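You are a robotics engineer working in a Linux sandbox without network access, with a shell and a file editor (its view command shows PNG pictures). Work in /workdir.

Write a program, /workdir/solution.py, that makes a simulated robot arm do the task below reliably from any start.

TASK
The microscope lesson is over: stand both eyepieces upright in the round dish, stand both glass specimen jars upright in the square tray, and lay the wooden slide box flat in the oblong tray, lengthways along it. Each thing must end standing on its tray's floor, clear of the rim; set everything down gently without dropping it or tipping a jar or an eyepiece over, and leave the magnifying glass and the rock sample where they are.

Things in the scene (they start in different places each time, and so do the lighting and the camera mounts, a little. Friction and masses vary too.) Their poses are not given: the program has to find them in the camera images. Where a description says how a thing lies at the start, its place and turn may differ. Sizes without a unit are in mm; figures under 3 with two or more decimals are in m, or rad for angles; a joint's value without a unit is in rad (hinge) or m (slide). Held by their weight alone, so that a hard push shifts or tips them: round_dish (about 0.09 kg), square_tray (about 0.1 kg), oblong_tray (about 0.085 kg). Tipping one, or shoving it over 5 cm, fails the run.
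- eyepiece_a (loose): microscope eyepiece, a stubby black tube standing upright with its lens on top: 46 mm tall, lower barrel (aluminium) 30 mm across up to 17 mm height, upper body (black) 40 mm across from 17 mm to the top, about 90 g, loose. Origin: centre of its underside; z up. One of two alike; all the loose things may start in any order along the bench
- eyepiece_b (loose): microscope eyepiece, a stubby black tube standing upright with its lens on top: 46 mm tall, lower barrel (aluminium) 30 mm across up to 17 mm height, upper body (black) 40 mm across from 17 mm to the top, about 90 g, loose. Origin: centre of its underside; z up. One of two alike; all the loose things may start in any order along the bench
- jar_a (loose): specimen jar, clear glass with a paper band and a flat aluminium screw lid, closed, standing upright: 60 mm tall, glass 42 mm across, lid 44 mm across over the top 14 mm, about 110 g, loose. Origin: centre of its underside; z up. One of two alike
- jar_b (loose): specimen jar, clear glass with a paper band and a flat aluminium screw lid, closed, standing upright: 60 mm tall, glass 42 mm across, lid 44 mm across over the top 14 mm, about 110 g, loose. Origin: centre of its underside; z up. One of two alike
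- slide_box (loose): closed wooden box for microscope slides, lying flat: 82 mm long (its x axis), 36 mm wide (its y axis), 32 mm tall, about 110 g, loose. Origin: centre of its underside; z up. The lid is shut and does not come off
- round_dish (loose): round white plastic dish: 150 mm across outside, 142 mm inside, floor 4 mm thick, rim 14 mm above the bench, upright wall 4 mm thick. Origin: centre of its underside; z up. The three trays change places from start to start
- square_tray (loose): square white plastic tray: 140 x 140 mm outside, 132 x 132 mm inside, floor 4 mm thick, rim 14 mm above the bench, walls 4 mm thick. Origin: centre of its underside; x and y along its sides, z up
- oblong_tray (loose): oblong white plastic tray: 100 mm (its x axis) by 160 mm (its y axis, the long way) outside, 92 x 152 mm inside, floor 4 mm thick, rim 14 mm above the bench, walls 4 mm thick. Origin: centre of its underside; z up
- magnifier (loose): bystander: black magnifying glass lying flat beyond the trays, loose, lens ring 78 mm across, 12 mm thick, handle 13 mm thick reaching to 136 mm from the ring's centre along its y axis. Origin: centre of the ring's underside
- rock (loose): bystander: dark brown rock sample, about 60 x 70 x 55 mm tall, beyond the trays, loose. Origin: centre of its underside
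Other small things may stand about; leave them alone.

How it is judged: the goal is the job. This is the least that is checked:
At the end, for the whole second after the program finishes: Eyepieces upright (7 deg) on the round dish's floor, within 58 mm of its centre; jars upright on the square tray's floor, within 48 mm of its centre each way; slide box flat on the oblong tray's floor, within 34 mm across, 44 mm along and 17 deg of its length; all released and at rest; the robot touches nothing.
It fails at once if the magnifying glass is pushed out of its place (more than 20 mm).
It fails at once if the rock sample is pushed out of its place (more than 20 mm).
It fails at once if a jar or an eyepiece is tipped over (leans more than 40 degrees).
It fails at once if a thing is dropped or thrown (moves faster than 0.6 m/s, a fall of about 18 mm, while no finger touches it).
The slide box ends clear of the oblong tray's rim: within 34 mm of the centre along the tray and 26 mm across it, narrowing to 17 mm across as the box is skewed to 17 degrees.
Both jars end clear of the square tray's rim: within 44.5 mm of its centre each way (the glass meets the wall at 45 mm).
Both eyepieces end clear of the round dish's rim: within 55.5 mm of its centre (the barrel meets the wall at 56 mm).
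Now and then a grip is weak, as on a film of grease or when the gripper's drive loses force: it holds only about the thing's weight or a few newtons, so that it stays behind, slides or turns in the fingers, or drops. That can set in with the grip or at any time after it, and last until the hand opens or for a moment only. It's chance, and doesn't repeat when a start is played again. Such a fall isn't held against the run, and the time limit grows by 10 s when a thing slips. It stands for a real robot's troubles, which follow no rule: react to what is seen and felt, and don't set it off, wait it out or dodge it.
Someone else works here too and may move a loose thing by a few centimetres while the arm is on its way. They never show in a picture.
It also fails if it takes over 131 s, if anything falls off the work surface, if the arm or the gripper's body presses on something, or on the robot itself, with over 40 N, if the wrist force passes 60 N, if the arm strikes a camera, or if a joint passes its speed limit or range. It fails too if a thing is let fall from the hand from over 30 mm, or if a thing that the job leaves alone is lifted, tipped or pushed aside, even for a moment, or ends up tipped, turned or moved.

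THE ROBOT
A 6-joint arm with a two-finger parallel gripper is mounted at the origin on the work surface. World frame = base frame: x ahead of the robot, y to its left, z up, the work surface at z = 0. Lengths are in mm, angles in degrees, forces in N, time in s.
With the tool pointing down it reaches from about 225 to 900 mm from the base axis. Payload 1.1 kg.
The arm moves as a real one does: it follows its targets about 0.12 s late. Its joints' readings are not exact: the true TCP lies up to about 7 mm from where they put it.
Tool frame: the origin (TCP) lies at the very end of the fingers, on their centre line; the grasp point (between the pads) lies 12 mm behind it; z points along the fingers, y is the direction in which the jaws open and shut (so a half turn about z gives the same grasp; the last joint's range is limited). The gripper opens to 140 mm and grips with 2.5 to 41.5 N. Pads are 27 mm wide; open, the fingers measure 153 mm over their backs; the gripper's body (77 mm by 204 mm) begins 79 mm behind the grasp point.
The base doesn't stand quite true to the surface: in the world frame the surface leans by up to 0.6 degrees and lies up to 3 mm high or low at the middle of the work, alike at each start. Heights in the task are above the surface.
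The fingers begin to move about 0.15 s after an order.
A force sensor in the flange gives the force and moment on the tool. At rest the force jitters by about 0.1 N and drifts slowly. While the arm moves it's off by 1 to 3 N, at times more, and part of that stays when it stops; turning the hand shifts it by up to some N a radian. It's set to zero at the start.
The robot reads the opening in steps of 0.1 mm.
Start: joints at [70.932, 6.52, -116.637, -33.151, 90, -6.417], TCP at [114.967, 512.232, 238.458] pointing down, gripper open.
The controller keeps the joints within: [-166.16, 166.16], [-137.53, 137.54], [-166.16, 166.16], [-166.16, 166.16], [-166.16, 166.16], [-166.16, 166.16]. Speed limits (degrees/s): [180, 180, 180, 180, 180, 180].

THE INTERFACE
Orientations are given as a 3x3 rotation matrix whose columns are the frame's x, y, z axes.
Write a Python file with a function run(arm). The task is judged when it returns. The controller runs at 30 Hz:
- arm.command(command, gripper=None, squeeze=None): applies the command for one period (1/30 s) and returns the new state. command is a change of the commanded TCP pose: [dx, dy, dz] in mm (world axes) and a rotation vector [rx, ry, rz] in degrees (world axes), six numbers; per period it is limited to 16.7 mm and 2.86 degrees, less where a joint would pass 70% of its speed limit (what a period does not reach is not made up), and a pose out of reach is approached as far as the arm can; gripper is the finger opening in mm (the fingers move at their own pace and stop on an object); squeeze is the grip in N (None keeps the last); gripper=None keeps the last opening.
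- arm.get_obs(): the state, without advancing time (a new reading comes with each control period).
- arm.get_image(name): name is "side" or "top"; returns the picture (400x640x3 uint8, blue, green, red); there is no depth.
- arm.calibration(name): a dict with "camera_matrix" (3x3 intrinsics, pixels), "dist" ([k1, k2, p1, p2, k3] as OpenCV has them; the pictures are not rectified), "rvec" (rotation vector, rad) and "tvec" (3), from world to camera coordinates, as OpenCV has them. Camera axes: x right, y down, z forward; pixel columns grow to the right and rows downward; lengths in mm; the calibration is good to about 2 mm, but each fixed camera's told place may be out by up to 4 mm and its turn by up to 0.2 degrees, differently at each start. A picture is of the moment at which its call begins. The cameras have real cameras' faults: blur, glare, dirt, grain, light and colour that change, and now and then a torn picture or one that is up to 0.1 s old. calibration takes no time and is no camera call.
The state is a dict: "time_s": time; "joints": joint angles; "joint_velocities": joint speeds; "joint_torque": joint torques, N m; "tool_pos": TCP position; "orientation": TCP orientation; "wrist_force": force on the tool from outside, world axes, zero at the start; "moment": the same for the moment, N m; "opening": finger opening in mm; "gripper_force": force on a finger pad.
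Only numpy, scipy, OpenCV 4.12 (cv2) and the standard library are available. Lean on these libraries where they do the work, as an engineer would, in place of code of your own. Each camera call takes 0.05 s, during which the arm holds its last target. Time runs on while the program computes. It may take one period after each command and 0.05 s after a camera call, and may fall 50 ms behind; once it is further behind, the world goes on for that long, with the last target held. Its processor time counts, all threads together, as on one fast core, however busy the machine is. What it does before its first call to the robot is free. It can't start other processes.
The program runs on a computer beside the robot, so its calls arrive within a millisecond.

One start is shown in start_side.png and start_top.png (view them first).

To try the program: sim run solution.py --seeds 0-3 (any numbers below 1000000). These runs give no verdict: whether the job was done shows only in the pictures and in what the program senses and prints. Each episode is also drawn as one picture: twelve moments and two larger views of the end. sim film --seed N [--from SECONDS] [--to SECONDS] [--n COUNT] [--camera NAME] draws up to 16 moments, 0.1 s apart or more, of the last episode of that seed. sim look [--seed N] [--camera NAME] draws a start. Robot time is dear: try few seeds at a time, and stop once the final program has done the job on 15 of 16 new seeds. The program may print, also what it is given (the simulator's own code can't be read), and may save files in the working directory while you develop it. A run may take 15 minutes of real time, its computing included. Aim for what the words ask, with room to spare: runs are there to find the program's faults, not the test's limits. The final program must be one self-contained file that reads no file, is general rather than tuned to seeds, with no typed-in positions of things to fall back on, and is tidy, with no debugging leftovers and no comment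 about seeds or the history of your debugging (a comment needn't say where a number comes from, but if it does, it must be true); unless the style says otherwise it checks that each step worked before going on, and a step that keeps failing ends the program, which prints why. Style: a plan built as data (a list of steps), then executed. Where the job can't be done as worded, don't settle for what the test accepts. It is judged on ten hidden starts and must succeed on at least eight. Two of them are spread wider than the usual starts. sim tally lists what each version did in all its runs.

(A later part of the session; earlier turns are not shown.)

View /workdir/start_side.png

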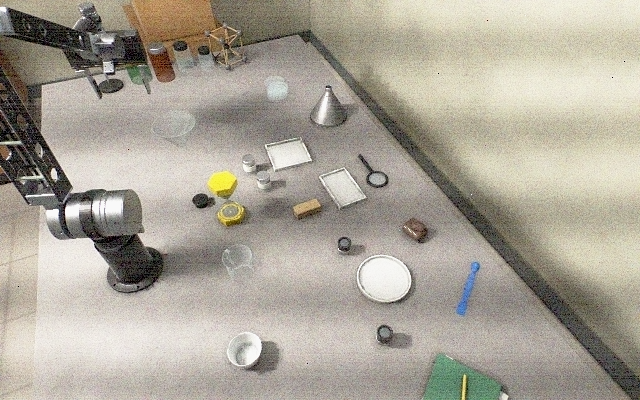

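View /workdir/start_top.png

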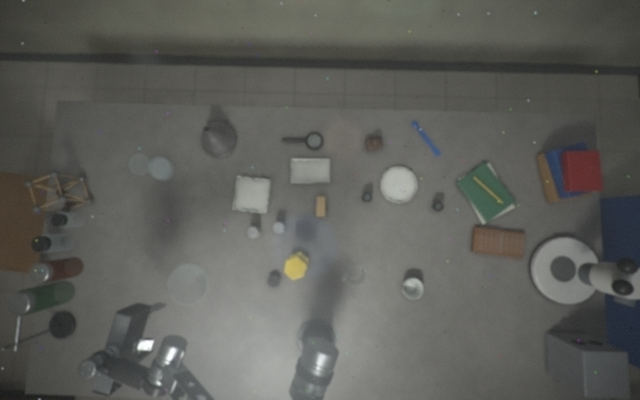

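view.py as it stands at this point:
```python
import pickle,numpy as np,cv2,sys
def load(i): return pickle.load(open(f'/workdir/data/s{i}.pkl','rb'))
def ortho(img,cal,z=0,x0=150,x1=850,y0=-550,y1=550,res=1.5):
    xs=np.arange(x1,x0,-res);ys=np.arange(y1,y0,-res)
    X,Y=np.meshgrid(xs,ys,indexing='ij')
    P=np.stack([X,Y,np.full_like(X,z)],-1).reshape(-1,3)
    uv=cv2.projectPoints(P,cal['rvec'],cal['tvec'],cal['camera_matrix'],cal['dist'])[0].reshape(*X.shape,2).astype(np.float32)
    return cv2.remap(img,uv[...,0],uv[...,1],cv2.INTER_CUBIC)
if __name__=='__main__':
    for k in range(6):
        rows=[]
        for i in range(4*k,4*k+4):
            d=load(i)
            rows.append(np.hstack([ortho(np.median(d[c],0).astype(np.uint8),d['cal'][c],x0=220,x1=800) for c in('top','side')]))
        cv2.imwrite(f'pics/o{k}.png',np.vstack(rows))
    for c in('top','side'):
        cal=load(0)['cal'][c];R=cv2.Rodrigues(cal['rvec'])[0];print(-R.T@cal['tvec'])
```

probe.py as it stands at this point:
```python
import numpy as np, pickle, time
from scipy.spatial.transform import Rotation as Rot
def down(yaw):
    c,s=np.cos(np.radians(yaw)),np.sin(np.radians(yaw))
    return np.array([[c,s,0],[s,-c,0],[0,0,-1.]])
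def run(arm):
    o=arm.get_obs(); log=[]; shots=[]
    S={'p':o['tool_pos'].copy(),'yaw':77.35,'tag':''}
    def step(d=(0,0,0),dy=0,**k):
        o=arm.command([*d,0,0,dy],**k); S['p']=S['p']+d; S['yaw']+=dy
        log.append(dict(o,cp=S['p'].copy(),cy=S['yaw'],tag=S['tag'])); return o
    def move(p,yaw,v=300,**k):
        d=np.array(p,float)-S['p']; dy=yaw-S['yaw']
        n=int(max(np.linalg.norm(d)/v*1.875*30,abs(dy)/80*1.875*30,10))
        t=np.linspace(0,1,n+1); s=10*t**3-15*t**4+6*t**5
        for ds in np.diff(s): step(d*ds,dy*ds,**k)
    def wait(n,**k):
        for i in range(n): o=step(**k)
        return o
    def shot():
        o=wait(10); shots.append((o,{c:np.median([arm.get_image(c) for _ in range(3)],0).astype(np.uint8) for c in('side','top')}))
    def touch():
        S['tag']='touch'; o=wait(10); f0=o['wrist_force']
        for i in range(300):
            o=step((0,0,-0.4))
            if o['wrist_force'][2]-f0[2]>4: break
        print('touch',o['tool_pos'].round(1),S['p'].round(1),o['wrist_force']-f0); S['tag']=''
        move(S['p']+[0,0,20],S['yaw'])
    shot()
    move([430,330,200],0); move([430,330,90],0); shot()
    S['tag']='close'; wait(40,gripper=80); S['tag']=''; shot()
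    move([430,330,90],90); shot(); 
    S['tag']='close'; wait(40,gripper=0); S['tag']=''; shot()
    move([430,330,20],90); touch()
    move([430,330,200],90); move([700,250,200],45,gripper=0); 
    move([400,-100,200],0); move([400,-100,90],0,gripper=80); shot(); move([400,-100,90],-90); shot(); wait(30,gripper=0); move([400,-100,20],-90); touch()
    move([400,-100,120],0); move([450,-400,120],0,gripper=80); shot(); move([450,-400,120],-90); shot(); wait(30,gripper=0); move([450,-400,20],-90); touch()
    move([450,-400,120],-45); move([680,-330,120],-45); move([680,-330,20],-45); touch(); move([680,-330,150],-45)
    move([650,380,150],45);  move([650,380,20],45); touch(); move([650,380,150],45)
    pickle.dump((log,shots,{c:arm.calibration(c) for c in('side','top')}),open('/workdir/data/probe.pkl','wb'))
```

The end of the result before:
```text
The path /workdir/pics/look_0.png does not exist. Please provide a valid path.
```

```bash
cd /workdir; sed -i 's/reshape(-1,3)$/reshape(-1,3).astype(float)/' view.py; python3 - <<'E'
from view import *
d=load(1);print(d['cal']['top']['tvec'])
im=ortho(d['top'][0],d['cal']['top'],z=20,x0=200,x1=800,y0=-550,y1=550,res=1)
for x,y in [(430,330),(400,-100),(450,-400),(680,-330),(650,380)]: cv2.circle(im,(550-y,800-x),30,(0,0,255))
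cv2.imwrite('pics/t.png',im)
E
```

View /workdir/pics/t.png

```text
[ -28.17279298  580.18727365 1113.78616582]
```

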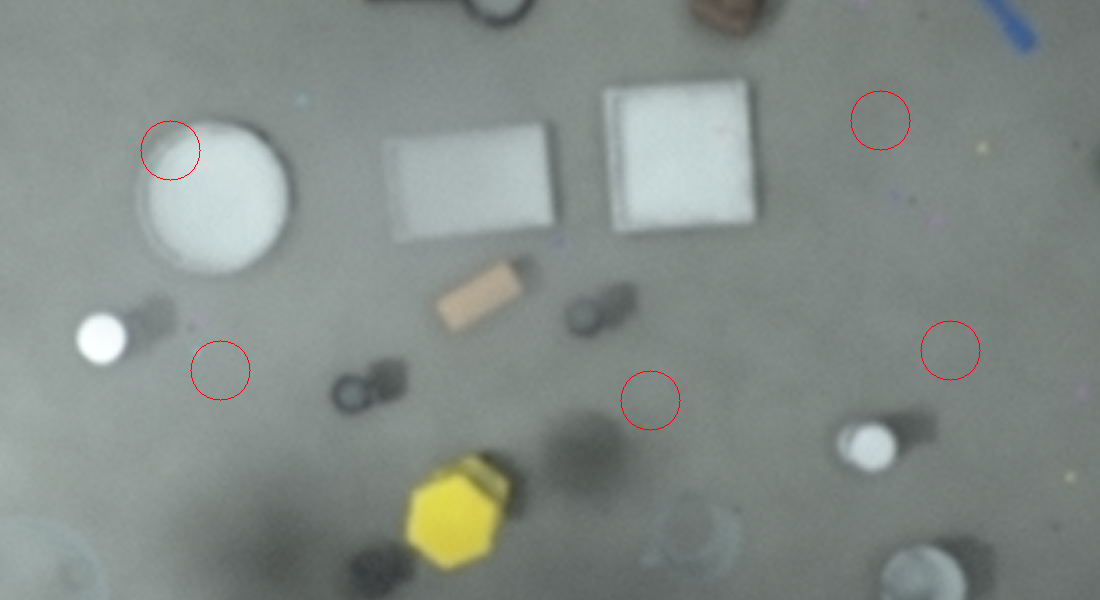

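```bash
cd /workdir; sed -i 's/650,380/700,230/g' probe.py; time sim run probe.py --seeds 0; ls pics; cat > pv.py <<'E'
import pickle,numpy as np,cv2
log,shots,cal=pickle.load(open('data/probe.pkl','rb'))
def pr(P,c): return cv2.projectPoints(np.array(P,float).reshape(-1,3),cal[c]['rvec'],cal[c]['tvec'],cal[c]['camera_matrix'],cal[c]['dist'])[0].reshape(-1,2)
for c in('side','top'):
  T=[]
  for o,im in shots:
    p=o['tool_pos'];R=o['orientation'];u=pr(p+[0,0,60],c)[0]
    k=4;crop=cv2.getRectSubPix(im[c],(120,120),(round(u[0]),round(u[1])));crop=cv2.resize(crop,None,fx=k,fy=k,interpolation=cv2.INTER_CUBIC)
    for s in(-1,1):
      for x in(-13.5,13.5):
        q=(pr(p+R@[x,s*o['opening']/2,0],c)[0]-np.round(u)+60)*k-.5
        cv2.circle(crop,tuple(int(round(v)) for v in q),1,(0,0,255),-1)
    T.append(crop)
  cv2.imwrite(f'pics/p_{c}.png',np.vstack([np.hstack(T[i:i+3]) for i in(0,3,6)]))
E
python3 pv.py
```

View /workdir/pics/p_side.png

View /workdir/pics/p_top.png

```text
seed 0: ran (53.33 s)
  peaks (forces smoothed over 0.04 s; joint_speed as a share of its limit): {'wrist_N': 26.0, 'joint_speed': 0.45}
  printed:
    touch [430.2 330.2   0.9] [430.  330.   -0.8] [-7.14733963 -4.44625139 13.66809364]
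    touch [399.9 -99.8   0.5] [ 400.  -100.    -1.2] [-12.00889235   4.48042762  24.2656563 ]
    touch [ 450.  -399.7    1.9] [ 4.5e+02 -4.0e+02  4.0e-01] [-3.57742167  3.0677893   9.02423655]
    touch [ 680.1 -329.8    3.3] [ 680.  -330.     1.6] [-6.13908635  3.67586426  9.67832294]
    touch [700.1 230.3   2.8] [700.  230.    1.2] [-4.80811103 -1.52312318  5.48201888]
seed 0 drawn, picture: /workdir/pics/film_25_0.png
1 run
film_25_0.png
look_1.png
look_2.png
o0.png
o1.png
o2.png
o3.png
o4.png
o5.png
t.png

real	0m48.771s
user	0m0.028s
sys	0m0.004s
```

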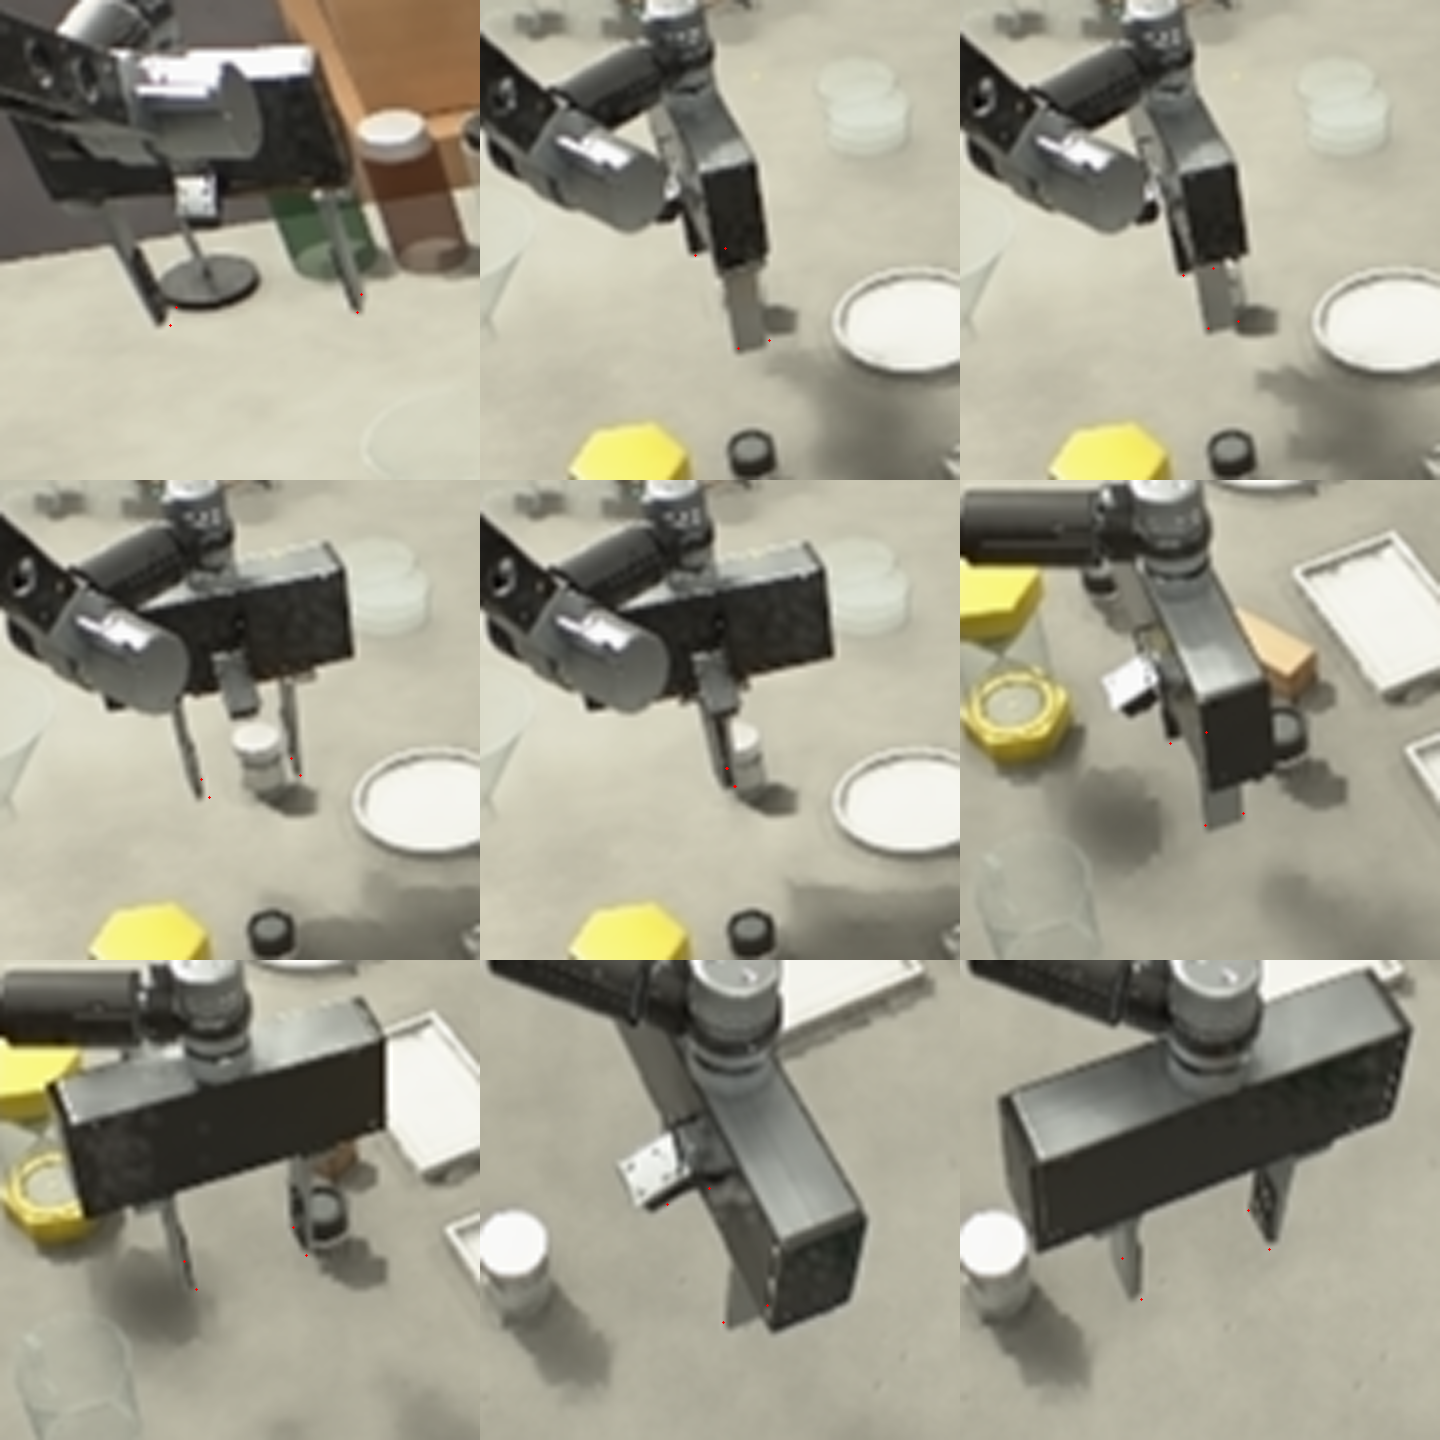

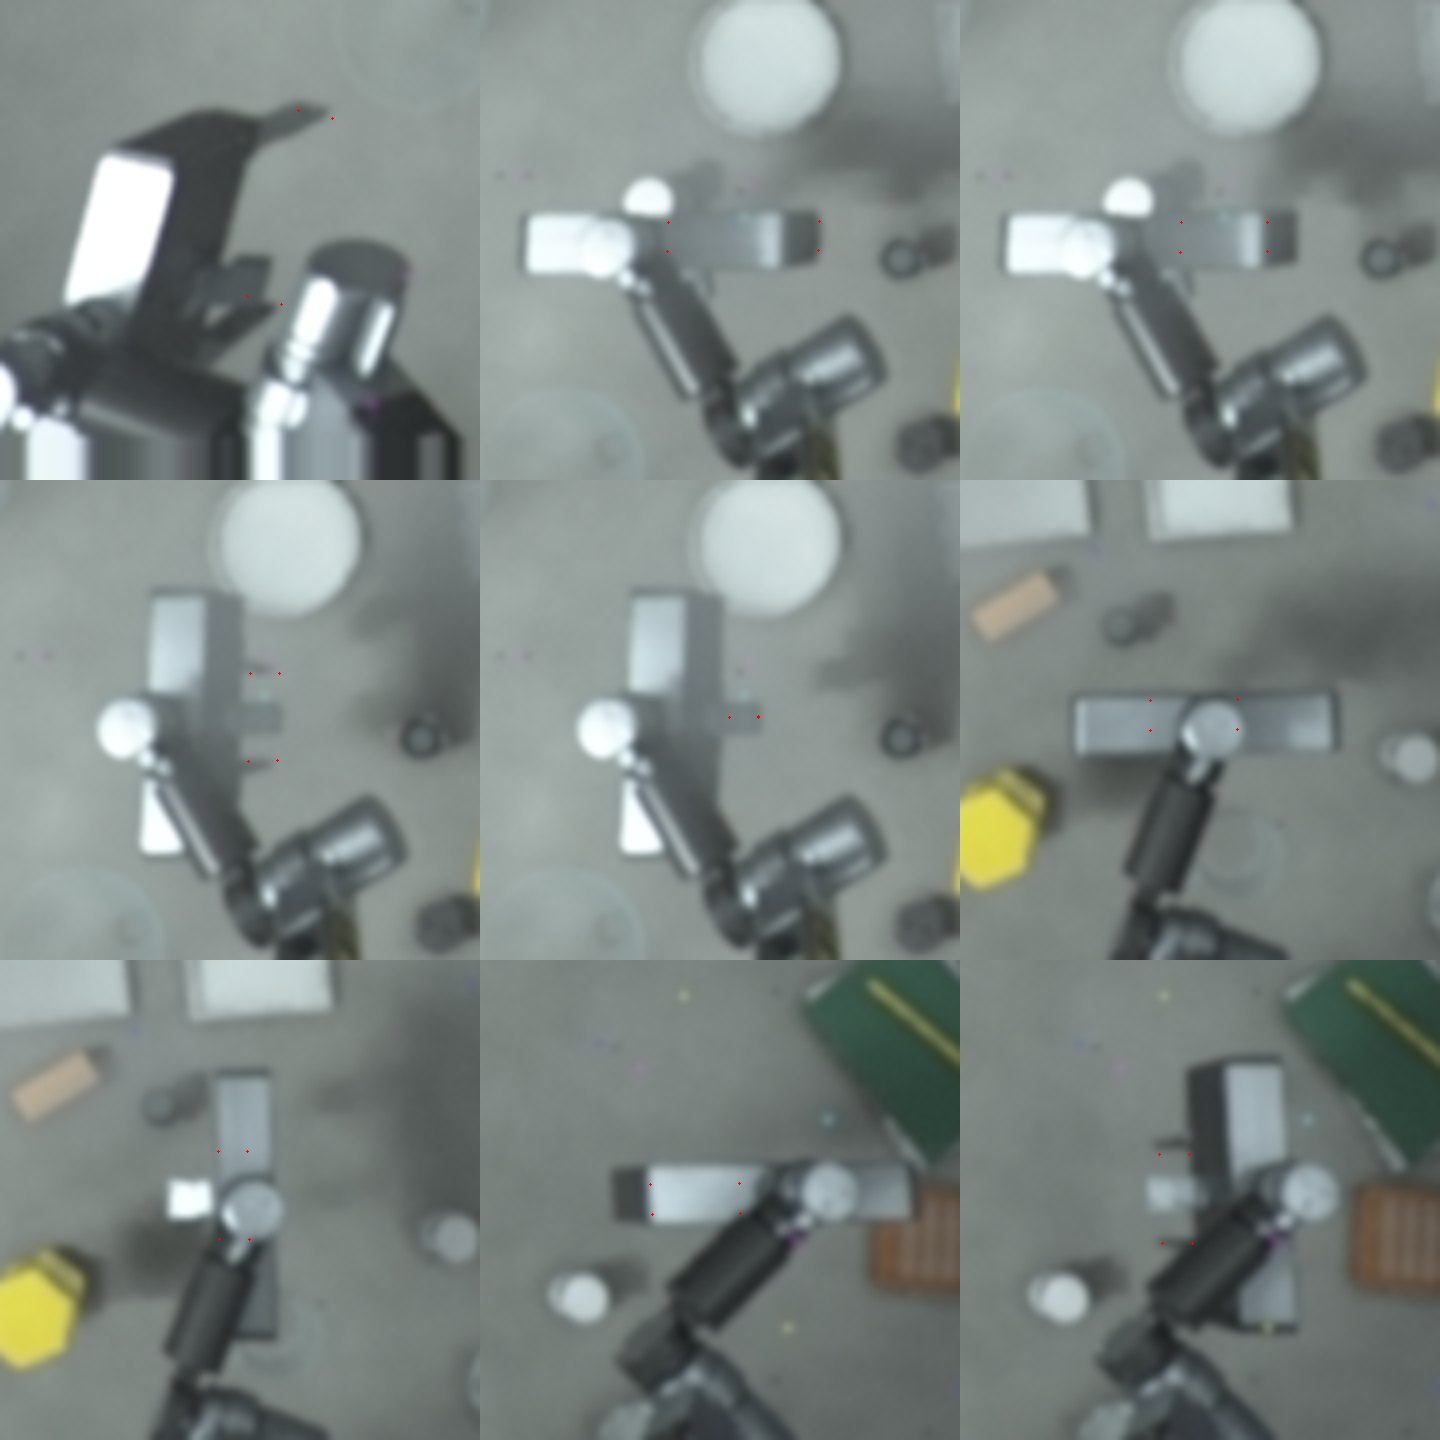

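```bash
cd /workdir; python3 -c "import matplotlib; print(matplotlib.__version__)"; python3 - <<'E'
import pickle,numpy as np
np.set_printoptions(precision=2,suppress=True,linewidth=200)
log,shots,cal=pickle.load(open('data/probe.pkl','rb'))
print([round(l['opening'],1) for l in log if l['tag']=='close'])
for l in log[::12]: print(round(l['time_s'],1),l['cp'],l['tool_pos']-l['cp'],round(l['cy']),l['wrist_force'],l['moment'],l['joints'].round(0),l['tag'])
idx=[i for i in range(1,len(log)) if log[i-1]['tag']=='touch' and log[i]['tag']!='touch']
for l in log[idx[0]-25:idx[0]+10]: print(l['cp'],l['tool_pos'],l['wrist_force'])
E
```

View /workdir/pics/film_25_0.png

```text
[139.6, 139.6, 139.6, 139.6, 138.8, 134.9, 129.3, 122.9, 116.0, 108.9, 101.8, 94.6, 87.7, 83.8, 81.9, 80.9, 80.5, 80.3, 80.1, 80.0, 80.0, 80.0, 80.0, 80.0, 80.0, 80.0, 80.0, 80.0, 80.0, 80.0, 80.0, 80.0, 80.0, 80.0, 80.0, 80.0, 80.0, 80.0, 80.0, 80.0, 80.0, 80.0, 80.0, 80.0, 79.2, 75.3, 69.6, 63.2, 56.3, 49.3, 42.1, 34.9, 27.6, 20.5, 13.2, 6.7, 3.3, 1.7, 0.8, 0.5, 0.5, 0.5, 0.5, 0.5, 0.5, 0.5, 0.5, 0.5, 0.5, 0.5, 0.5, 0.5, 0.5, 0.5, 0.5, 0.5, 0.5, 0.5, 0.5, 0.5]
0.0 [114.9  512.03 238.31] [-0.  0.  0.] 77 [ 0.22  0.06 -0.03] [-0.    0.   -0.01] [  71.    7. -117.  -33.   90.   -6.] 
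0.7 [115.15 511.89 238.28] [-0.25  0.16  0.05] 77 [-0.09  0.01 -0.07] [-0.01 -0.02 -0.  ] [  71.    7. -117.  -33.   90.   -6.] 
1.1 [138.52 498.39 235.44] [-10.93   6.84   1.85] 72 [-0.    1.1  -0.28] [ 0.02  0.02 -0.01] [  69.    6. -117.  -33.   90.   -5.] 
1.5 [213.33 455.17 226.34] [-24.14  14.4    3.35] 53 [ 0.05  0.83 -0.73] [ 0.01 -0.03 -0.  ] [  61.    5. -120.  -35.   90.    2.] 
1.9 [315.27 396.28 213.95] [-27.58  16.31   4.78] 28 [ 5.17 -1.78  0.96] [-0.06 -0.13 -0.02] [  48.    5. -122.  -37.   90.   13.] 
2.3 [397.38 348.84 203.97] [-18.84   9.76   2.41] 8 [ 5.18 -2.54  0.11] [-0.17 -0.19 -0.04] [  37.    9. -120.  -39.   90.   24.] 
2.7 [428.88 330.65 200.14] [-4.12  1.98  0.61] 0 [ 5.31 -5.15 -1.15] [-0.22 -0.2  -0.05] [  32.   12. -118.  -39.   90.   31.] 
3.1 [430.   330.   174.13] [ 1.64  1.52 21.6 ] 0 [ 4.77 -5.89  1.55] [-0.22 -0.18 -0.04] [  31.   12. -118.  -40.   90.   31.] 
3.5 [430.   330.    90.13] [-0.59  0.14  8.19] 0 [ 5.86 -5.66 -2.39] [-0.19 -0.17 -0.05] [  31.   23. -123.  -56.   90.   31.] 
4.2 [430. 330.  90.] [0.26 0.29 0.61] 0 [ 5.06 -5.77 -0.03] [-0.2  -0.17 -0.05] [  31.   24. -123.  -57.   90.   31.] close
4.6 [430. 330.  90.] [0.18 0.26 0.56] 0 [ 5.   -5.59 -0.01] [-0.2  -0.17 -0.06] [  31.   24. -123.  -57.   90.   31.] close
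5.0 [430. 330.  90.] [0.09 0.21 0.19] 0 [ 4.96 -5.77 -0.11] [-0.22 -0.19 -0.07] [  31.   24. -123.  -57.   90.   31.] close
5.4 [430. 330.  90.] [0.08 0.2  0.16] 0 [ 4.93 -5.64 -0.14] [-0.21 -0.18 -0.07] [  31.   24. -123.  -57.   90.   31.] close
5.8 [430. 330.  90.] [0.08 0.21 0.16] 0 [ 4.93 -5.76 -0.08] [-0.2  -0.18 -0.05] [  31.   24. -123.  -57.   90.   31.] 
6.5 [430. 330.  90.] [0.08 0.21 0.16] 4 [ 4.46 -6.15  0.23] [-0.2  -0.18 -0.09] [  31.   24. -123.  -57.   90.   30.] 
6.9 [430. 330.  90.] [0.08 0.2  0.16] 23 [ 4.64 -3.86  0.82] [-0.15 -0.17 -0.06] [  31.   24. -123.  -57.   90.   15.] 
7.3 [430. 330.  90.] [0.09 0.21 0.16] 54 [ 3.39 -1.81 -0.04] [-0.04 -0.11 -0.02] [  31.   24. -123.  -57.   90.  -14.] 
7.7 [430. 330.  90.] [0.08 0.21 0.16] 80 [-0.16  1.    0.28] [0. 0. 0.] [  31.   24. -123.  -57.   90.  -43.] 
8.1 [430. 330.  90.] [0.08 0.21 0.16] 90 [-1.44  0.1  -0.05] [ 0.01  0.06 -0.01] [  31.   24. -123.  -57.   90.  -57.] 
8.5 [430. 330.  90.] [0.08 0.21 0.17] 90 [-1.69  0.23  0.41] [ 0.    0.07 -0.01] [  31.   24. -123.  -57.   90.  -59.] 
9.2 [430. 330.  90.] [0.09 0.19 0.16] 90 [-1.7   0.14  0.34] [0.   0.06 0.  ] [  31.   24. -123.  -57.   90.  -59.] close
9.6 [430. 330.  90.] [0.1  0.18 0.16] 90 [-1.59  0.2   0.32] [0.   0.06 0.02] [  31.   24. -123.  -57.   90.  -59.] close
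10.0 [430. 330.  90.] [0.1  0.18 0.17] 90 [-1.58  0.11  0.3 ] [ 0.01  0.05 -0.01] [  31.   24. -123.  -57.   90.  -59.] close
10.4 [430. 330.  90.] [0.1  0.18 0.16] 90 [-1.6  -0.07  0.34] [ 0.01  0.05 -0.  ] [  31.   24. -123.  -57.   90.  -59.] 
11.1 [430.   330.    40.38] [ 2.1   1.4  32.72] 90 [-1.93 -0.38  2.42] [-0.01  0.06  0.01] [  31.   27. -123.  -61.   90.  -59.] 
11.5 [430. 330.  20.] [-0.6  -0.25 -0.38] 90 [-1.75 -0.04  0.17] [0.01 0.07 0.01] [  31.   34. -124.  -68.   90.  -59.] touch
11.9 [430.  330.   16.4] [0.34 0.32 2.34] 90 [-0.67 -0.11  0.23] [ 0.02  0.05 -0.  ] [  31.   34. -124.  -69.   90.  -59.] touch
12.3 [430.  330.   11.6] [0.08 0.14 1.47] 90 [-1.44  0.72  0.85] [ 0.01  0.05 -0.01] [  31.   35. -124.  -69.   90.  -59.] touch
12.7 [430.  330.    6.8] [0.05 0.12 1.41] 90 [-1.64  0.17  0.58] [0.02 0.05 0.  ] [  31.   36. -124.  -70.   90.  -59.] touch
13.1 [430. 330.   2.] [0.12 0.16 1.45] 90 [-1.48  0.21  0.9 ] [0.01 0.06 0.  ] [  31.   37. -124.  -71.   90.  -59.] touch
13.5 [430.  330.    9.2] [ 0.15  0.16 -7.91] 90 [-1.45  0.95 -0.24] [ 0.01  0.04 -0.  ] [  31.   37. -124.  -71.   90.  -59.] 
13.9 [430.   330.    31.43] [-0.06  0.05 -9.52] 90 [-2.06  0.01 -0.97] [0.01 0.05 0.  ] [  31.   34. -124.  -68.   90.  -59.] 
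14.3 [430.   330.   134.89] [ -0.27  -0.07 -33.95] 90 [-1.39  0.48  0.52] [ 0.01  0.04 -0.  ] [  31.   23. -123.  -55.   90.  -59.] 
14.7 [430.   330.   199.63] [ 0.73  0.54 -4.64] 90 [-1.68 -0.18  0.61] [ 0.    0.05 -0.01] [  31.   12. -118.  -40.   90.  -59.] 
15.1 [444.09 325.83 200.  ] [-9.34  3.15  0.03] 88 [-3.55  0.83 -0.19] [0.02 0.11 0.02] [  31.   12. -117.  -39.   90.  -58.] 
15.5 [526.67 301.36 200.  ] [-28.13   8.74   0.11] 74 [-1.8  -0.2  -0.24] [ 0.04  0.05 -0.01] [  26.   17. -110.  -37.   90.  -52.] 
15.9 [638.11 268.34 200.  ] [-27.96   8.33  -0.41] 55 [ 1.7  -0.69 -0.97] [-0.01 -0.07 -0.02] [ 19.  26. -96. -32.  90. -41.] 
16.3 [696.54 251.03 200.  ] [-7.99  1.78 -1.19] 46 [ 3.43 -1.38  0.06] [-0.04 -0.13 -0.01] [ 16.  34. -84. -28.  90. -31.] 
16.7 [699.08 248.93 200.  ] [0.82 1.09 0.01] 45 [ 2.54 -0.99 -0.04] [-0.06 -0.1  -0.01] [ 15.  35. -82. -27.  90. -30.] 
17.1 [680.41 227.14 200.  ] [ 7.79  9.44 -0.03] 42 [ 3.58 -0.59  1.44] [-0.03 -0.13 -0.02] [ 14.  33. -85. -28.  90. -29.] 
17.5 [629.99 168.32 200.  ] [16.57 19.38  0.3 ] 34 [ 4.83 -0.29 -2.6 ] [-0.07 -0.15 -0.03] [ 11.  27. -96. -32.  90. -26.] 
17.9 [556.54  82.63 200.  ] [21.34 24.77  0.61] 23 [ 4.14 -1.25  1.06] [-0.09 -0.17 -0.05] [   5.   17. -110.  -37.   90.  -22.] 
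18.3 [481.13  -5.35 200.  ] [19.63 22.87  0.76] 12 [ 5.53 -3.95  1.78] [-0.17 -0.17 -0.05] [  -5.    7. -123.  -40.   90.  -20.] 
18.7 [425.79 -69.91 200.  ] [12.32 14.63  0.75] 4 [ 5.15 -4.89  0.71] [-0.2  -0.17 -0.06] [ -15.   -1. -131.  -41.   90.  -21.] 
19.1 [402.09 -97.56 200.  ] [3.9  4.37 0.53] 0 [ 4.64 -6.23  0.04] [-0.21 -0.17 -0.07] [ -21.   -4. -135.  -41.   90.  -22.] 
19.5 [ 400.   -100.    193.63] [0.04 0.42 6.15] 0 [ 5.13 -5.46  0.26] [-0.2  -0.17 -0.07] [ -22.   -4. -135.  -41.   90.  -22.] 
19.9 [ 400.   -100.     96.37] [ 0.32  0.31 23.62] 0 [ 4.77 -6.41 -0.21] [-0.19 -0.19 -0.05] [ -22.    8. -141.  -59.   90.  -22.] 
20.3 [ 400. -100.   90.] [0.14 0.27 0.51] 0 [ 4.95 -5.84  0.06] [-0.22 -0.18 -0.07] [ -22.   13. -143.  -66.   90.  -22.] 
21.0 [ 400. -100.   90.] [0.21 0.14 0.36] -3 [ 4.74 -5.71 -0.05] [-0.19 -0.19 -0.07] [ -22.   13. -143.  -66.   90.  -21.] 
21.4 [ 400. -100.   90.] [0.17 0.15 0.26] -21 [ 4.5  -6.83  0.16] [-0.24 -0.17 -0.07] [ -22.   13. -143.  -66.   90.   -8.] 
21.8 [ 400. -100.   90.] [0.17 0.15 0.26] -52 [ 4.78 -9.46  0.5 ] [-0.37 -0.1  -0.1 ] [ -22.   13. -143.  -66.   90.   21.] 
22.2 [ 400. -100.   90.] [0.17 0.15 0.26] -79 [ -0.05 -12.26   0.98] [-0.44 -0.03 -0.12] [ -22.   13. -143.  -66.   90.   50.] 
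22.6 [ 400. -100.   90.] [0.17 0.15 0.26] -90 [ -1.47 -12.6    0.06] [-0.46  0.02 -0.13] [ -22.   13. -143.  -66.   90.   66.] 
23.0 [ 400. -100.   90.] [0.1  0.2  0.19] -90 [ -1.24 -12.1    0.3 ] [-0.43  0.03 -0.11] [ -22.   13. -143.  -66.   90.   68.] 
23.7 [ 400. -100.   90.] [0.04 0.23 0.11] -90 [ -1.16 -12.28   0.23] [-0.46  0.03 -0.12] [ -22.   13. -143.  -66.   90.   68.] 
24.1 [ 400. -100.   90.] [0.04 0.22 0.11] -90 [ -0.99 -12.16   0.16] [-0.43  0.01 -0.12] [ -22.   13. -143.  -66.   90.   68.] 
24.5 [ 400.  -100.    84.1] [0.06 0.1  5.83] -90 [ -1.15 -12.53   0.76] [-0.45  0.04 -0.12] [ -22.   13. -143.  -66.   90.   68.] 
24.9 [ 400. -100.   20.] [-2.43  1.11 -0.01] -90 [ -1.24 -11.55  -1.41] [-0.43  0.03 -0.1 ] [ -22.   28. -145.  -82.   90.   68.] touch
25.3 [ 400.  -100.    18.4] [ 0.55 -0.1   2.51] -90 [ -1.57 -12.04  -0.12] [-0.42  0.05 -0.12] [ -22.   28. -145.  -83.   90.   68.] touch
25.7 [ 400.  -100.    13.6] [0.07 0.1  1.53] -90 [ -1.55 -12.05   1.05] [-0.47  0.02 -0.11] [ -22.   29. -145.  -84.   90.   68.] touch
26.1 [ 400.  -100.     8.8] [0.04 0.11 1.44] -90 [ -0.85 -12.47   0.32] [-0.45  0.04 -0.13] [ -22.   30. -145.  -85.   90.   68.] touch
26.5 [ 400. -100.    4.] [-0.08  0.16  1.4 ] -90 [ -0.93 -12.18   0.31] [-0.45  0.05 -0.11] [ -22.   32. -145.  -86.   90.   68.] touch
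26.9 [ 400.  -100.    -0.8] [-0.12  0.18  1.39] -90 [ -1.31 -11.93   1.24] [-0.41  0.11 -0.12] [ -22.   33. -145.  -87.   90.   68.] touch
27.3 [ 400.  -100.    18.8] [ 0.37 -0.01 -2.74] -90 [ -0.74 -11.65  -0.48] [-0.45  0.03 -0.12] [ -22.   29. -145.  -84.   90.   68.] 
27.7 [ 400.   -100.     25.17] [-0.36  0.28 -3.82] -84 [ -0.73 -12.49  -0.73] [-0.45  0.02 -0.13] [ -22.   28. -145.  -82.   90.   65.] 
28.1 [ 400.   -100.     50.37] [-0.45  0.32 -9.01] -62 [  1.68 -10.76  -0.78] [-0.43 -0.04 -0.09] [ -22.   23. -144.  -78.   90.   47.] 
28.5 [ 400.   -100.     85.63] [-0.28  0.26 -9.95] -31 [  2.91 -10.65  -0.49] [-0.37 -0.15 -0.09] [ -22.   16. -143.  -69.   90.   17.] 
28.9 [ 400.   -100.    112.27] [-0.16  0.2  -5.78] -7 [ 5.67 -6.67 -0.15] [-0.27 -0.18 -0.07] [ -22.   10. -142.  -62.   90.  -10.] 
29.3 [ 400.   -100.    119.97] [-0.16  0.21 -0.69] 0 [ 5.22 -5.76  0.26] [-0.24 -0.2  -0.07] [ -22.    8. -141.  -59.   90.  -22.] 
29.7 [ 402.04 -112.24  120.  ] [-0.94  8.54  0.64] 0 [ 4.57 -4.61 -0.28] [-0.15 -0.17 -0.06] [ -23.    8. -141.  -59.   90.  -23.] 
30.1 [ 414.67 -188.04  120.  ] [-4.14 26.9   0.29] 0 [ 3.67 -4.95  1.24] [-0.16 -0.16 -0.06] [ -29.   11. -137.  -58.   90.  -29.] 
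30.5 [ 433.82 -302.94  120.  ] [-4.99 31.28  0.14] 0 [ 4.99 -6.3   0.97] [-0.2  -0.18 -0.05] [ -39.   17. -127.  -54.   90.  -39.] 
30.9 [ 447.37 -384.2   120.  ] [-2.88 15.59 -0.23] 0 [ 4.7  -6.11  0.79] [-0.22 -0.18 -0.04] [ -46.   24. -116.  -50.   90.  -45.] 
31.3 [ 450. -400.  120.] [-0.14  0.77  0.08] 0 [ 5.1  -5.37  0.27] [-0.19 -0.17 -0.06] [ -47.   26. -112.  -48.   90.  -47.] 
32.0 [ 450. -400.  120.] [0.14 0.31 0.14] 0 [ 5.07 -5.24  0.25] [-0.18 -0.18 -0.07] [ -47.   26. -112.  -48.   90.  -47.] 
32.4 [ 450. -400.  120.] [0.05 0.18 0.15] -8 [ 4.64 -6.5   0.11] [-0.22 -0.19 -0.06] [ -47.   26. -112.  -48.   90.  -43.] 
32.8 [ 450. -400.  120.] [0.05 0.18 0.15] -33 [ 4.53 -8.39  0.21] [-0.28 -0.13 -0.05] [ -47.   26. -112.  -48.   90.  -22.] 
33.2 [ 450. -400.  120.] [0.05 0.18 0.15] -64 [  3.37 -10.36   0.05] [-0.38 -0.08 -0.12] [ -47.   26. -112.  -48.   90.    9.] 
33.6 [ 450. -400.  120.] [0.05 0.18 0.15] -85 [  0.75 -11.52  -0.05] [-0.44  0.   -0.11] [ -47.   26. -112.  -48.   90.   34.] 
34.0 [ 450. -400.  120.] [0.05 0.17 0.16] -90 [ -1.24 -12.03   0.25] [-0.45  0.05 -0.1 ] [ -47.   26. -112.  -48.   90.   43.] 
34.7 [ 450. -400.  120.] [0.05 0.18 0.15] -90 [ -1.05 -11.99  -0.01] [-0.44  0.03 -0.11] [ -47.   26. -112.  -48.   90.   43.] 
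35.1 [ 450. -400.  120.] [0.05 0.18 0.15] -90 [ -0.89 -11.73  -0.06] [-0.43  0.02 -0.12] [ -47.   26. -112.  -48.   90.   43.] 
35.5 [ 450. -400.  120.] [0.05 0.17 0.15] -90 [ -1.07 -12.03   0.04] [-0.43  0.02 -0.13] [ -47.   26. -112.  -48.   90.   43.] 
35.9 [ 450.   -400.     80.33] [ 1.74 -1.64 29.01] -90 [ -1.56 -12.02   2.71] [-0.47  0.04 -0.12] [ -47.   28. -113.  -50.   90.   43.] 
36.3 [ 450. -400.   20.] [-0.98  1.28 -0.71] -90 [ -1.3  -12.51  -0.45] [-0.46  0.05 -0.12] [ -47.   38. -114.  -62.   90.   43.] touch
36.7 [ 450.  -400.    18.4] [ 0.56 -0.38  2.64] -90 [ -1.36 -11.86   0.08] [-0.45  0.05 -0.11] [ -47.   38. -114.  -62.   90.   43.] touch
37.1 [ 450.  -400.    13.6] [0.14 0.11 1.64] -90 [ -0.98 -12.59   0.44] [-0.43  0.01 -0.12] [ -47.   39. -114.  -63.   90.   43.] touch
37.5 [ 450.  -400.     8.8] [0.07 0.18 1.46] -90 [ -0.9  -12.58   0.39] [-0.45  0.03 -0.13] [ -47.   39. -114.  -64.   90.   43.] touch
37.9 [ 450. -400.    4.] [0.02 0.24 1.41] -90 [ -1.26 -12.31   0.79] [-0.45  0.04 -0.11] [ -47.   40. -114.  -64.   90.   43.] touch
38.3 [ 450.   -400.      3.66] [-0.03  0.29 -1.82] -90 [-6.8  -5.98 14.11] [ 0.86  1.36 -0.12] [ -47.   40. -114.  -65.   90.   43.] 
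38.7 [ 450.   -400.     23.63] [ 0.06  0.2  -2.32] -89 [ -0.75 -11.72  -0.43] [-0.43  0.02 -0.11] [ -47.   38. -114.  -62.   90.   43.] 
39.1 [ 450.   -400.     79.18] [ -0.63   0.94 -20.81] -63 [ -0.27 -12.01  -1.76] [-0.41 -0.04 -0.12] [ -47.   33. -114.  -57.   90.   25.] 
39.5 [ 450.   -400.    119.76] [ 0.16  0.09 -3.72] -45 [  2.99 -10.13  -0.25] [-0.39 -0.12 -0.09] [ -47.   27. -112.  -49.   90.    0.] 
39.9 [ 467.57 -394.65  120.  ] [-11.54  -3.86   0.51] -45 [  2.75 -10.62   0.39] [-0.38 -0.07 -0.13] [ -47.   26. -112.  -48.   90.   -2.] 
40.3 [ 560.21 -366.46  120.  ] [-30.18  -9.32   0.19] -45 [ 3.13 -9.8  -0.99] [-0.39 -0.08 -0.1 ] [ -41.   31. -104.  -45.   90.    4.] 
40.7 [ 657.52 -336.84  120.  ] [-20.49  -5.73  -0.34] -45 [  3.34 -11.01   0.8 ] [-0.38 -0.12 -0.1 ] [-33.  38. -90. -38.  90.  12.] 
41.1 [ 680.   -330.    119.84] [-0.48  0.51 -0.16] -45 [  3.06 -10.09   0.11] [-0.38 -0.13 -0.11] [-30.  41. -84. -35.  90.  15.] 
41.5 [ 680.  -330.    33.5] [ 1.12 -0.36 31.32] -45 [  3.66 -11.53   1.35] [-0.38 -0.13 -0.1 ] [-30.  46. -85. -41.  90.  15.] 
41.9 [ 680. -330.   20.] [-0.14  0.38  0.02] -45 [  3.42 -10.41   0.32] [-0.38 -0.14 -0.09] [-30.  50. -86. -46.  90.  15.] touch
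42.3 [ 680.  -330.    16.4] [0.34 0.11 2.69] -45 [  3.27 -10.87   0.27] [-0.38 -0.11 -0.09] [-30.  50. -86. -46.  90.  15.] touch
42.7 [ 680.  -330.    11.6] [0.05 0.27 1.46] -45 [  3.54 -10.24   0.57] [-0.35 -0.13 -0.11] [-30.  51. -86. -47.  90.  15.] touch
43.1 [ 680.  -330.     6.8] [0.12 0.23 1.48] -45 [  3.28 -10.3    0.58] [-0.38 -0.13 -0.1 ] [-30.  51. -86. -47.  90.  15.] touch
43.5 [ 680. -330.    2.] [0.04 0.28 1.4 ] -45 [  3.18 -10.22   0.63] [-0.37 -0.13 -0.12] [-30.  52. -86. -47.  90.  15.] touch
43.9 [ 680.   -330.     21.69] [ 0.43  0.02 -2.82] -45 [  3.33 -10.6    0.24] [-0.4  -0.12 -0.11] [-30.  50. -86. -46.  90.  15.] 
44.3 [ 680.   -330.     95.78] [ -0.98   0.84 -33.44] -45 [  1.11 -10.38  -2.59] [-0.4 -0.1 -0.1] [-30.  46. -85. -41.  90.  15.] 
44.7 [ 680. -330.  150.] [ 0.99 -0.31  0.6 ] -45 [  3.38 -10.61  -0.19] [-0.38 -0.12 -0.11] [-30.  39. -83. -32.  90.  15.] 
45.1 [ 680.31 -321.25  150.  ] [-0.8  -5.02 -1.31] -44 [  2.74 -11.36   0.59] [-0.41 -0.13 -0.11] [-30.  39. -83. -32.  90.  14.] 
45.5 [ 681.83 -278.84  150.  ] [ -0.52 -14.95   0.03] -37 [  2.85 -11.45  -0.35] [-0.4  -0.13 -0.11] [-28.  38. -85. -33.  90.  11.] 
45.9 [ 684.78 -196.23  150.  ] [ -0.76 -25.16   0.24] -24 [ 3.28 -9.2  -0.54] [-0.36 -0.16 -0.08] [-23.  35. -90. -35.  90.   5.] 
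46.3 [688.75 -84.9  150.  ] [ -1.01 -31.3    0.39] -6 [ 4.98 -7.96 -3.39] [-0.28 -0.18 -0.06] [-14.  33. -94. -37.  90.  -4.] 
46.7 [692.98  33.53 150.  ] [ -1.58 -30.91   0.46] 13 [ 1.73 -3.75  1.16] [-0.17 -0.17 -0.04] [ -5.  32. -95. -37.  90. -13.] 
47.1 [696.61 135.12 150.  ] [ -1.53 -24.17   1.06] 30 [ 3.65 -3.63  1.2 ] [-0.12 -0.15 -0.03] [  4.  34. -93. -37.  90. -21.] 
47.5 [698.98 201.51 150.  ] [ -0.68 -13.82   0.37] 40 [ 3.73 -2.82 -0.81] [-0.08 -0.13 -0.01] [ 10.  36. -89. -35.  90. -28.] 
47.9 [699.92 227.8  150.  ] [-0.06 -3.86  0.12] 45 [ 4.13 -1.29  0.08] [-0.06 -0.12 -0.01] [ 13.  37. -87. -34.  90. -31.] 
48.3 [700.   230.   145.39] [ 0.08 -0.07  4.55] 45 [ 3.11 -2.14  0.75] [-0.07 -0.1   0.  ] [ 14.  37. -86. -34.  90. -31.] 
48.7 [700.   230.    47.28] [ 0.85  0.28 31.5 ] 45 [ 3.87 -3.39 -0.94] [-0.06 -0.12 -0.01] [ 14.  43. -89. -42.  90. -31.] 
49.1 [700. 230.  20.] [-0.21  0.02 -0.22] 45 [ 2.77 -1.35  1.08] [-0.05 -0.11 -0.01] [ 14.  48. -90. -48.  90. -31.] touch
49.5 [700.  230.   17.6] [0.57 0.31 2.92] 45 [ 2.66 -1.6   0.65] [-0.05 -0.11 -0.03] [ 14.  48. -90. -48.  90. -31.] touch
49.9 [700.  230.   12.8] [0.17 0.35 1.66] 45 [ 3.14 -1.32  0.42] [-0.06 -0.1  -0.  ] [ 14.  49. -90. -49.  90. -31.] touch
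50.3 [700. 230.   8.] [0.12 0.33 1.53] 45 [ 3.   -1.29  0.6 ] [-0.06 -0.11 -0.03] [ 14.  49. -90. -49.  90. -31.] touch
50.7 [700.  230.    3.2] [0.05 0.29 1.46] 45 [ 3.06 -1.22  0.9 ] [-0.06 -0.12 -0.01] [ 14.  50. -90. -50.  90. -31.] touch
51.1 [700.   230.    17.94] [ -0.54   0.13 -12.24] 45 [ 2.71 -1.52 -1.26] [-0.05 -0.1  -0.02] [ 14.  50. -90. -49.  90. -31.] 
51.5 [700.   230.    56.65] [ -1.71  -0.15 -24.64] 45 [ 2.73 -1.82 -2.  ] [-0.05 -0.11 -0.05] [ 14.  47. -90. -46.  90. -31.] 
51.9 [700.   230.   147.93] [  0.81   0.47 -12.22] 45 [ 1.4  -0.96 -0.98] [-0.05 -0.12 -0.03] [ 14.  38. -87. -36.  90. -31.] 
[430.  330.    8.8] [430.07 330.13  10.23] [-1.34  0.95  0.39]
[430.  330.    8.4] [430.07 330.13   9.83] [-1.01  0.66  0.72]
[430. 330.   8.] [430.06 330.13   9.42] [-1.67  0.54  0.82]
[430.  330.    7.6] [430.06 330.13   9.02] [-1.74  0.08  0.33]
[430.  330.    7.2] [430.05 330.12   8.62] [-1.4   0.03  0.43]
[430.  330.    6.8] [430.05 330.12   8.21] [-1.64  0.17  0.58]
[430.  330.    6.4] [430.07 330.13   7.83] [-1.48  0.38  0.61]
[430. 330.   6.] [430.12 330.16   7.45] [-1.39  0.66  0.52]
[430.  330.    5.6] [430.15 330.18   7.07] [-1.47  0.34  0.79]
[430.  330.    5.2] [430.16 330.19   6.68] [-1.48  0.16  0.59]
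[430.  330.    4.8] [430.16 330.19   6.28] [-1.42  0.3   0.47]
[430.  330.    4.4] [430.16 330.19   5.88] [-1.42  0.1   0.49]
[430. 330.   4.] [430.15 330.18   5.47] [-1.16 -0.13  0.99]
[430.  330.    3.6] [430.14 330.18   5.06] [-1.2  -0.17  0.57]
[430.  330.    3.2] [430.13 330.17   4.66] [-1.27 -0.01  0.73]
[430.  330.    2.8] [430.13 330.17   4.26] [-0.94  0.42  0.63]
[430.  330.    2.4] [430.12 330.17   3.85] [-1.18  0.55  0.31]
[430. 330.   2.] [430.12 330.16   3.45] [-1.48  0.21  0.9 ]
[430.  330.    1.6] [430.12 330.16   3.05] [-1.55  0.36  0.82]
[430.  330.    1.2] [430.12 330.16   2.65] [-1.45  0.28  0.84]
[430.  330.    0.8] [430.11 330.16   2.25] [-1.35  0.25  0.33]
[430.  330.    0.4] [430.11 330.16   1.85] [-1.81  0.34  0.28]
[430. 330.   0.] [430.11 330.16   1.45] [-1.29 -0.18  0.02]
[430.  330.   -0.4] [430.11 330.16   1.05] [-1.73  0.09  0.43]
[430.  330.   -0.8] [430.15 330.19   0.87] [-8.97 -4.45 14.16]
[430.   330.    -0.63] [430.16 330.19   0.85] [-12.62  -6.86  19.43]
[430.   330.     0.36] [430.16 330.19   0.86] [-12.08  -6.16  17.92]
[430.   330.     2.46] [430.16 330.19   0.86] [-11.29  -5.7   16.67]
[430.   330.     5.55] [430.14 330.18   0.91] [-7.9  -3.57  8.44]
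[430.  330.    9.2] [430.15 330.16   1.29] [-1.45  0.95 -0.24]
[430.   330.    12.85] [429.83 329.98   2.24] [-1.94  0.41 -1.01]
[430.   330.    15.94] [429.55 329.82   4.14] [-1.59  0.49 -1.68]
[430.   330.    18.04] [429.5  329.79   6.99] [-2.1   0.16 -1.65]
[430.   330.    19.03] [429.73 329.92  10.44] [-1.27  0.3  -0.46]
[430.  330.   19.2] [430.1  330.16  13.88] [-1.53  0.01 -0.29]
Traceback (most recent call last):
  File "<string>", line 1, in <module>
    import matplotlib; print(matplotlib.__version__)
    ^^^^^^^^^^^^^^^^^
ModuleNotFoundError: No module named 'matplotlib'
```

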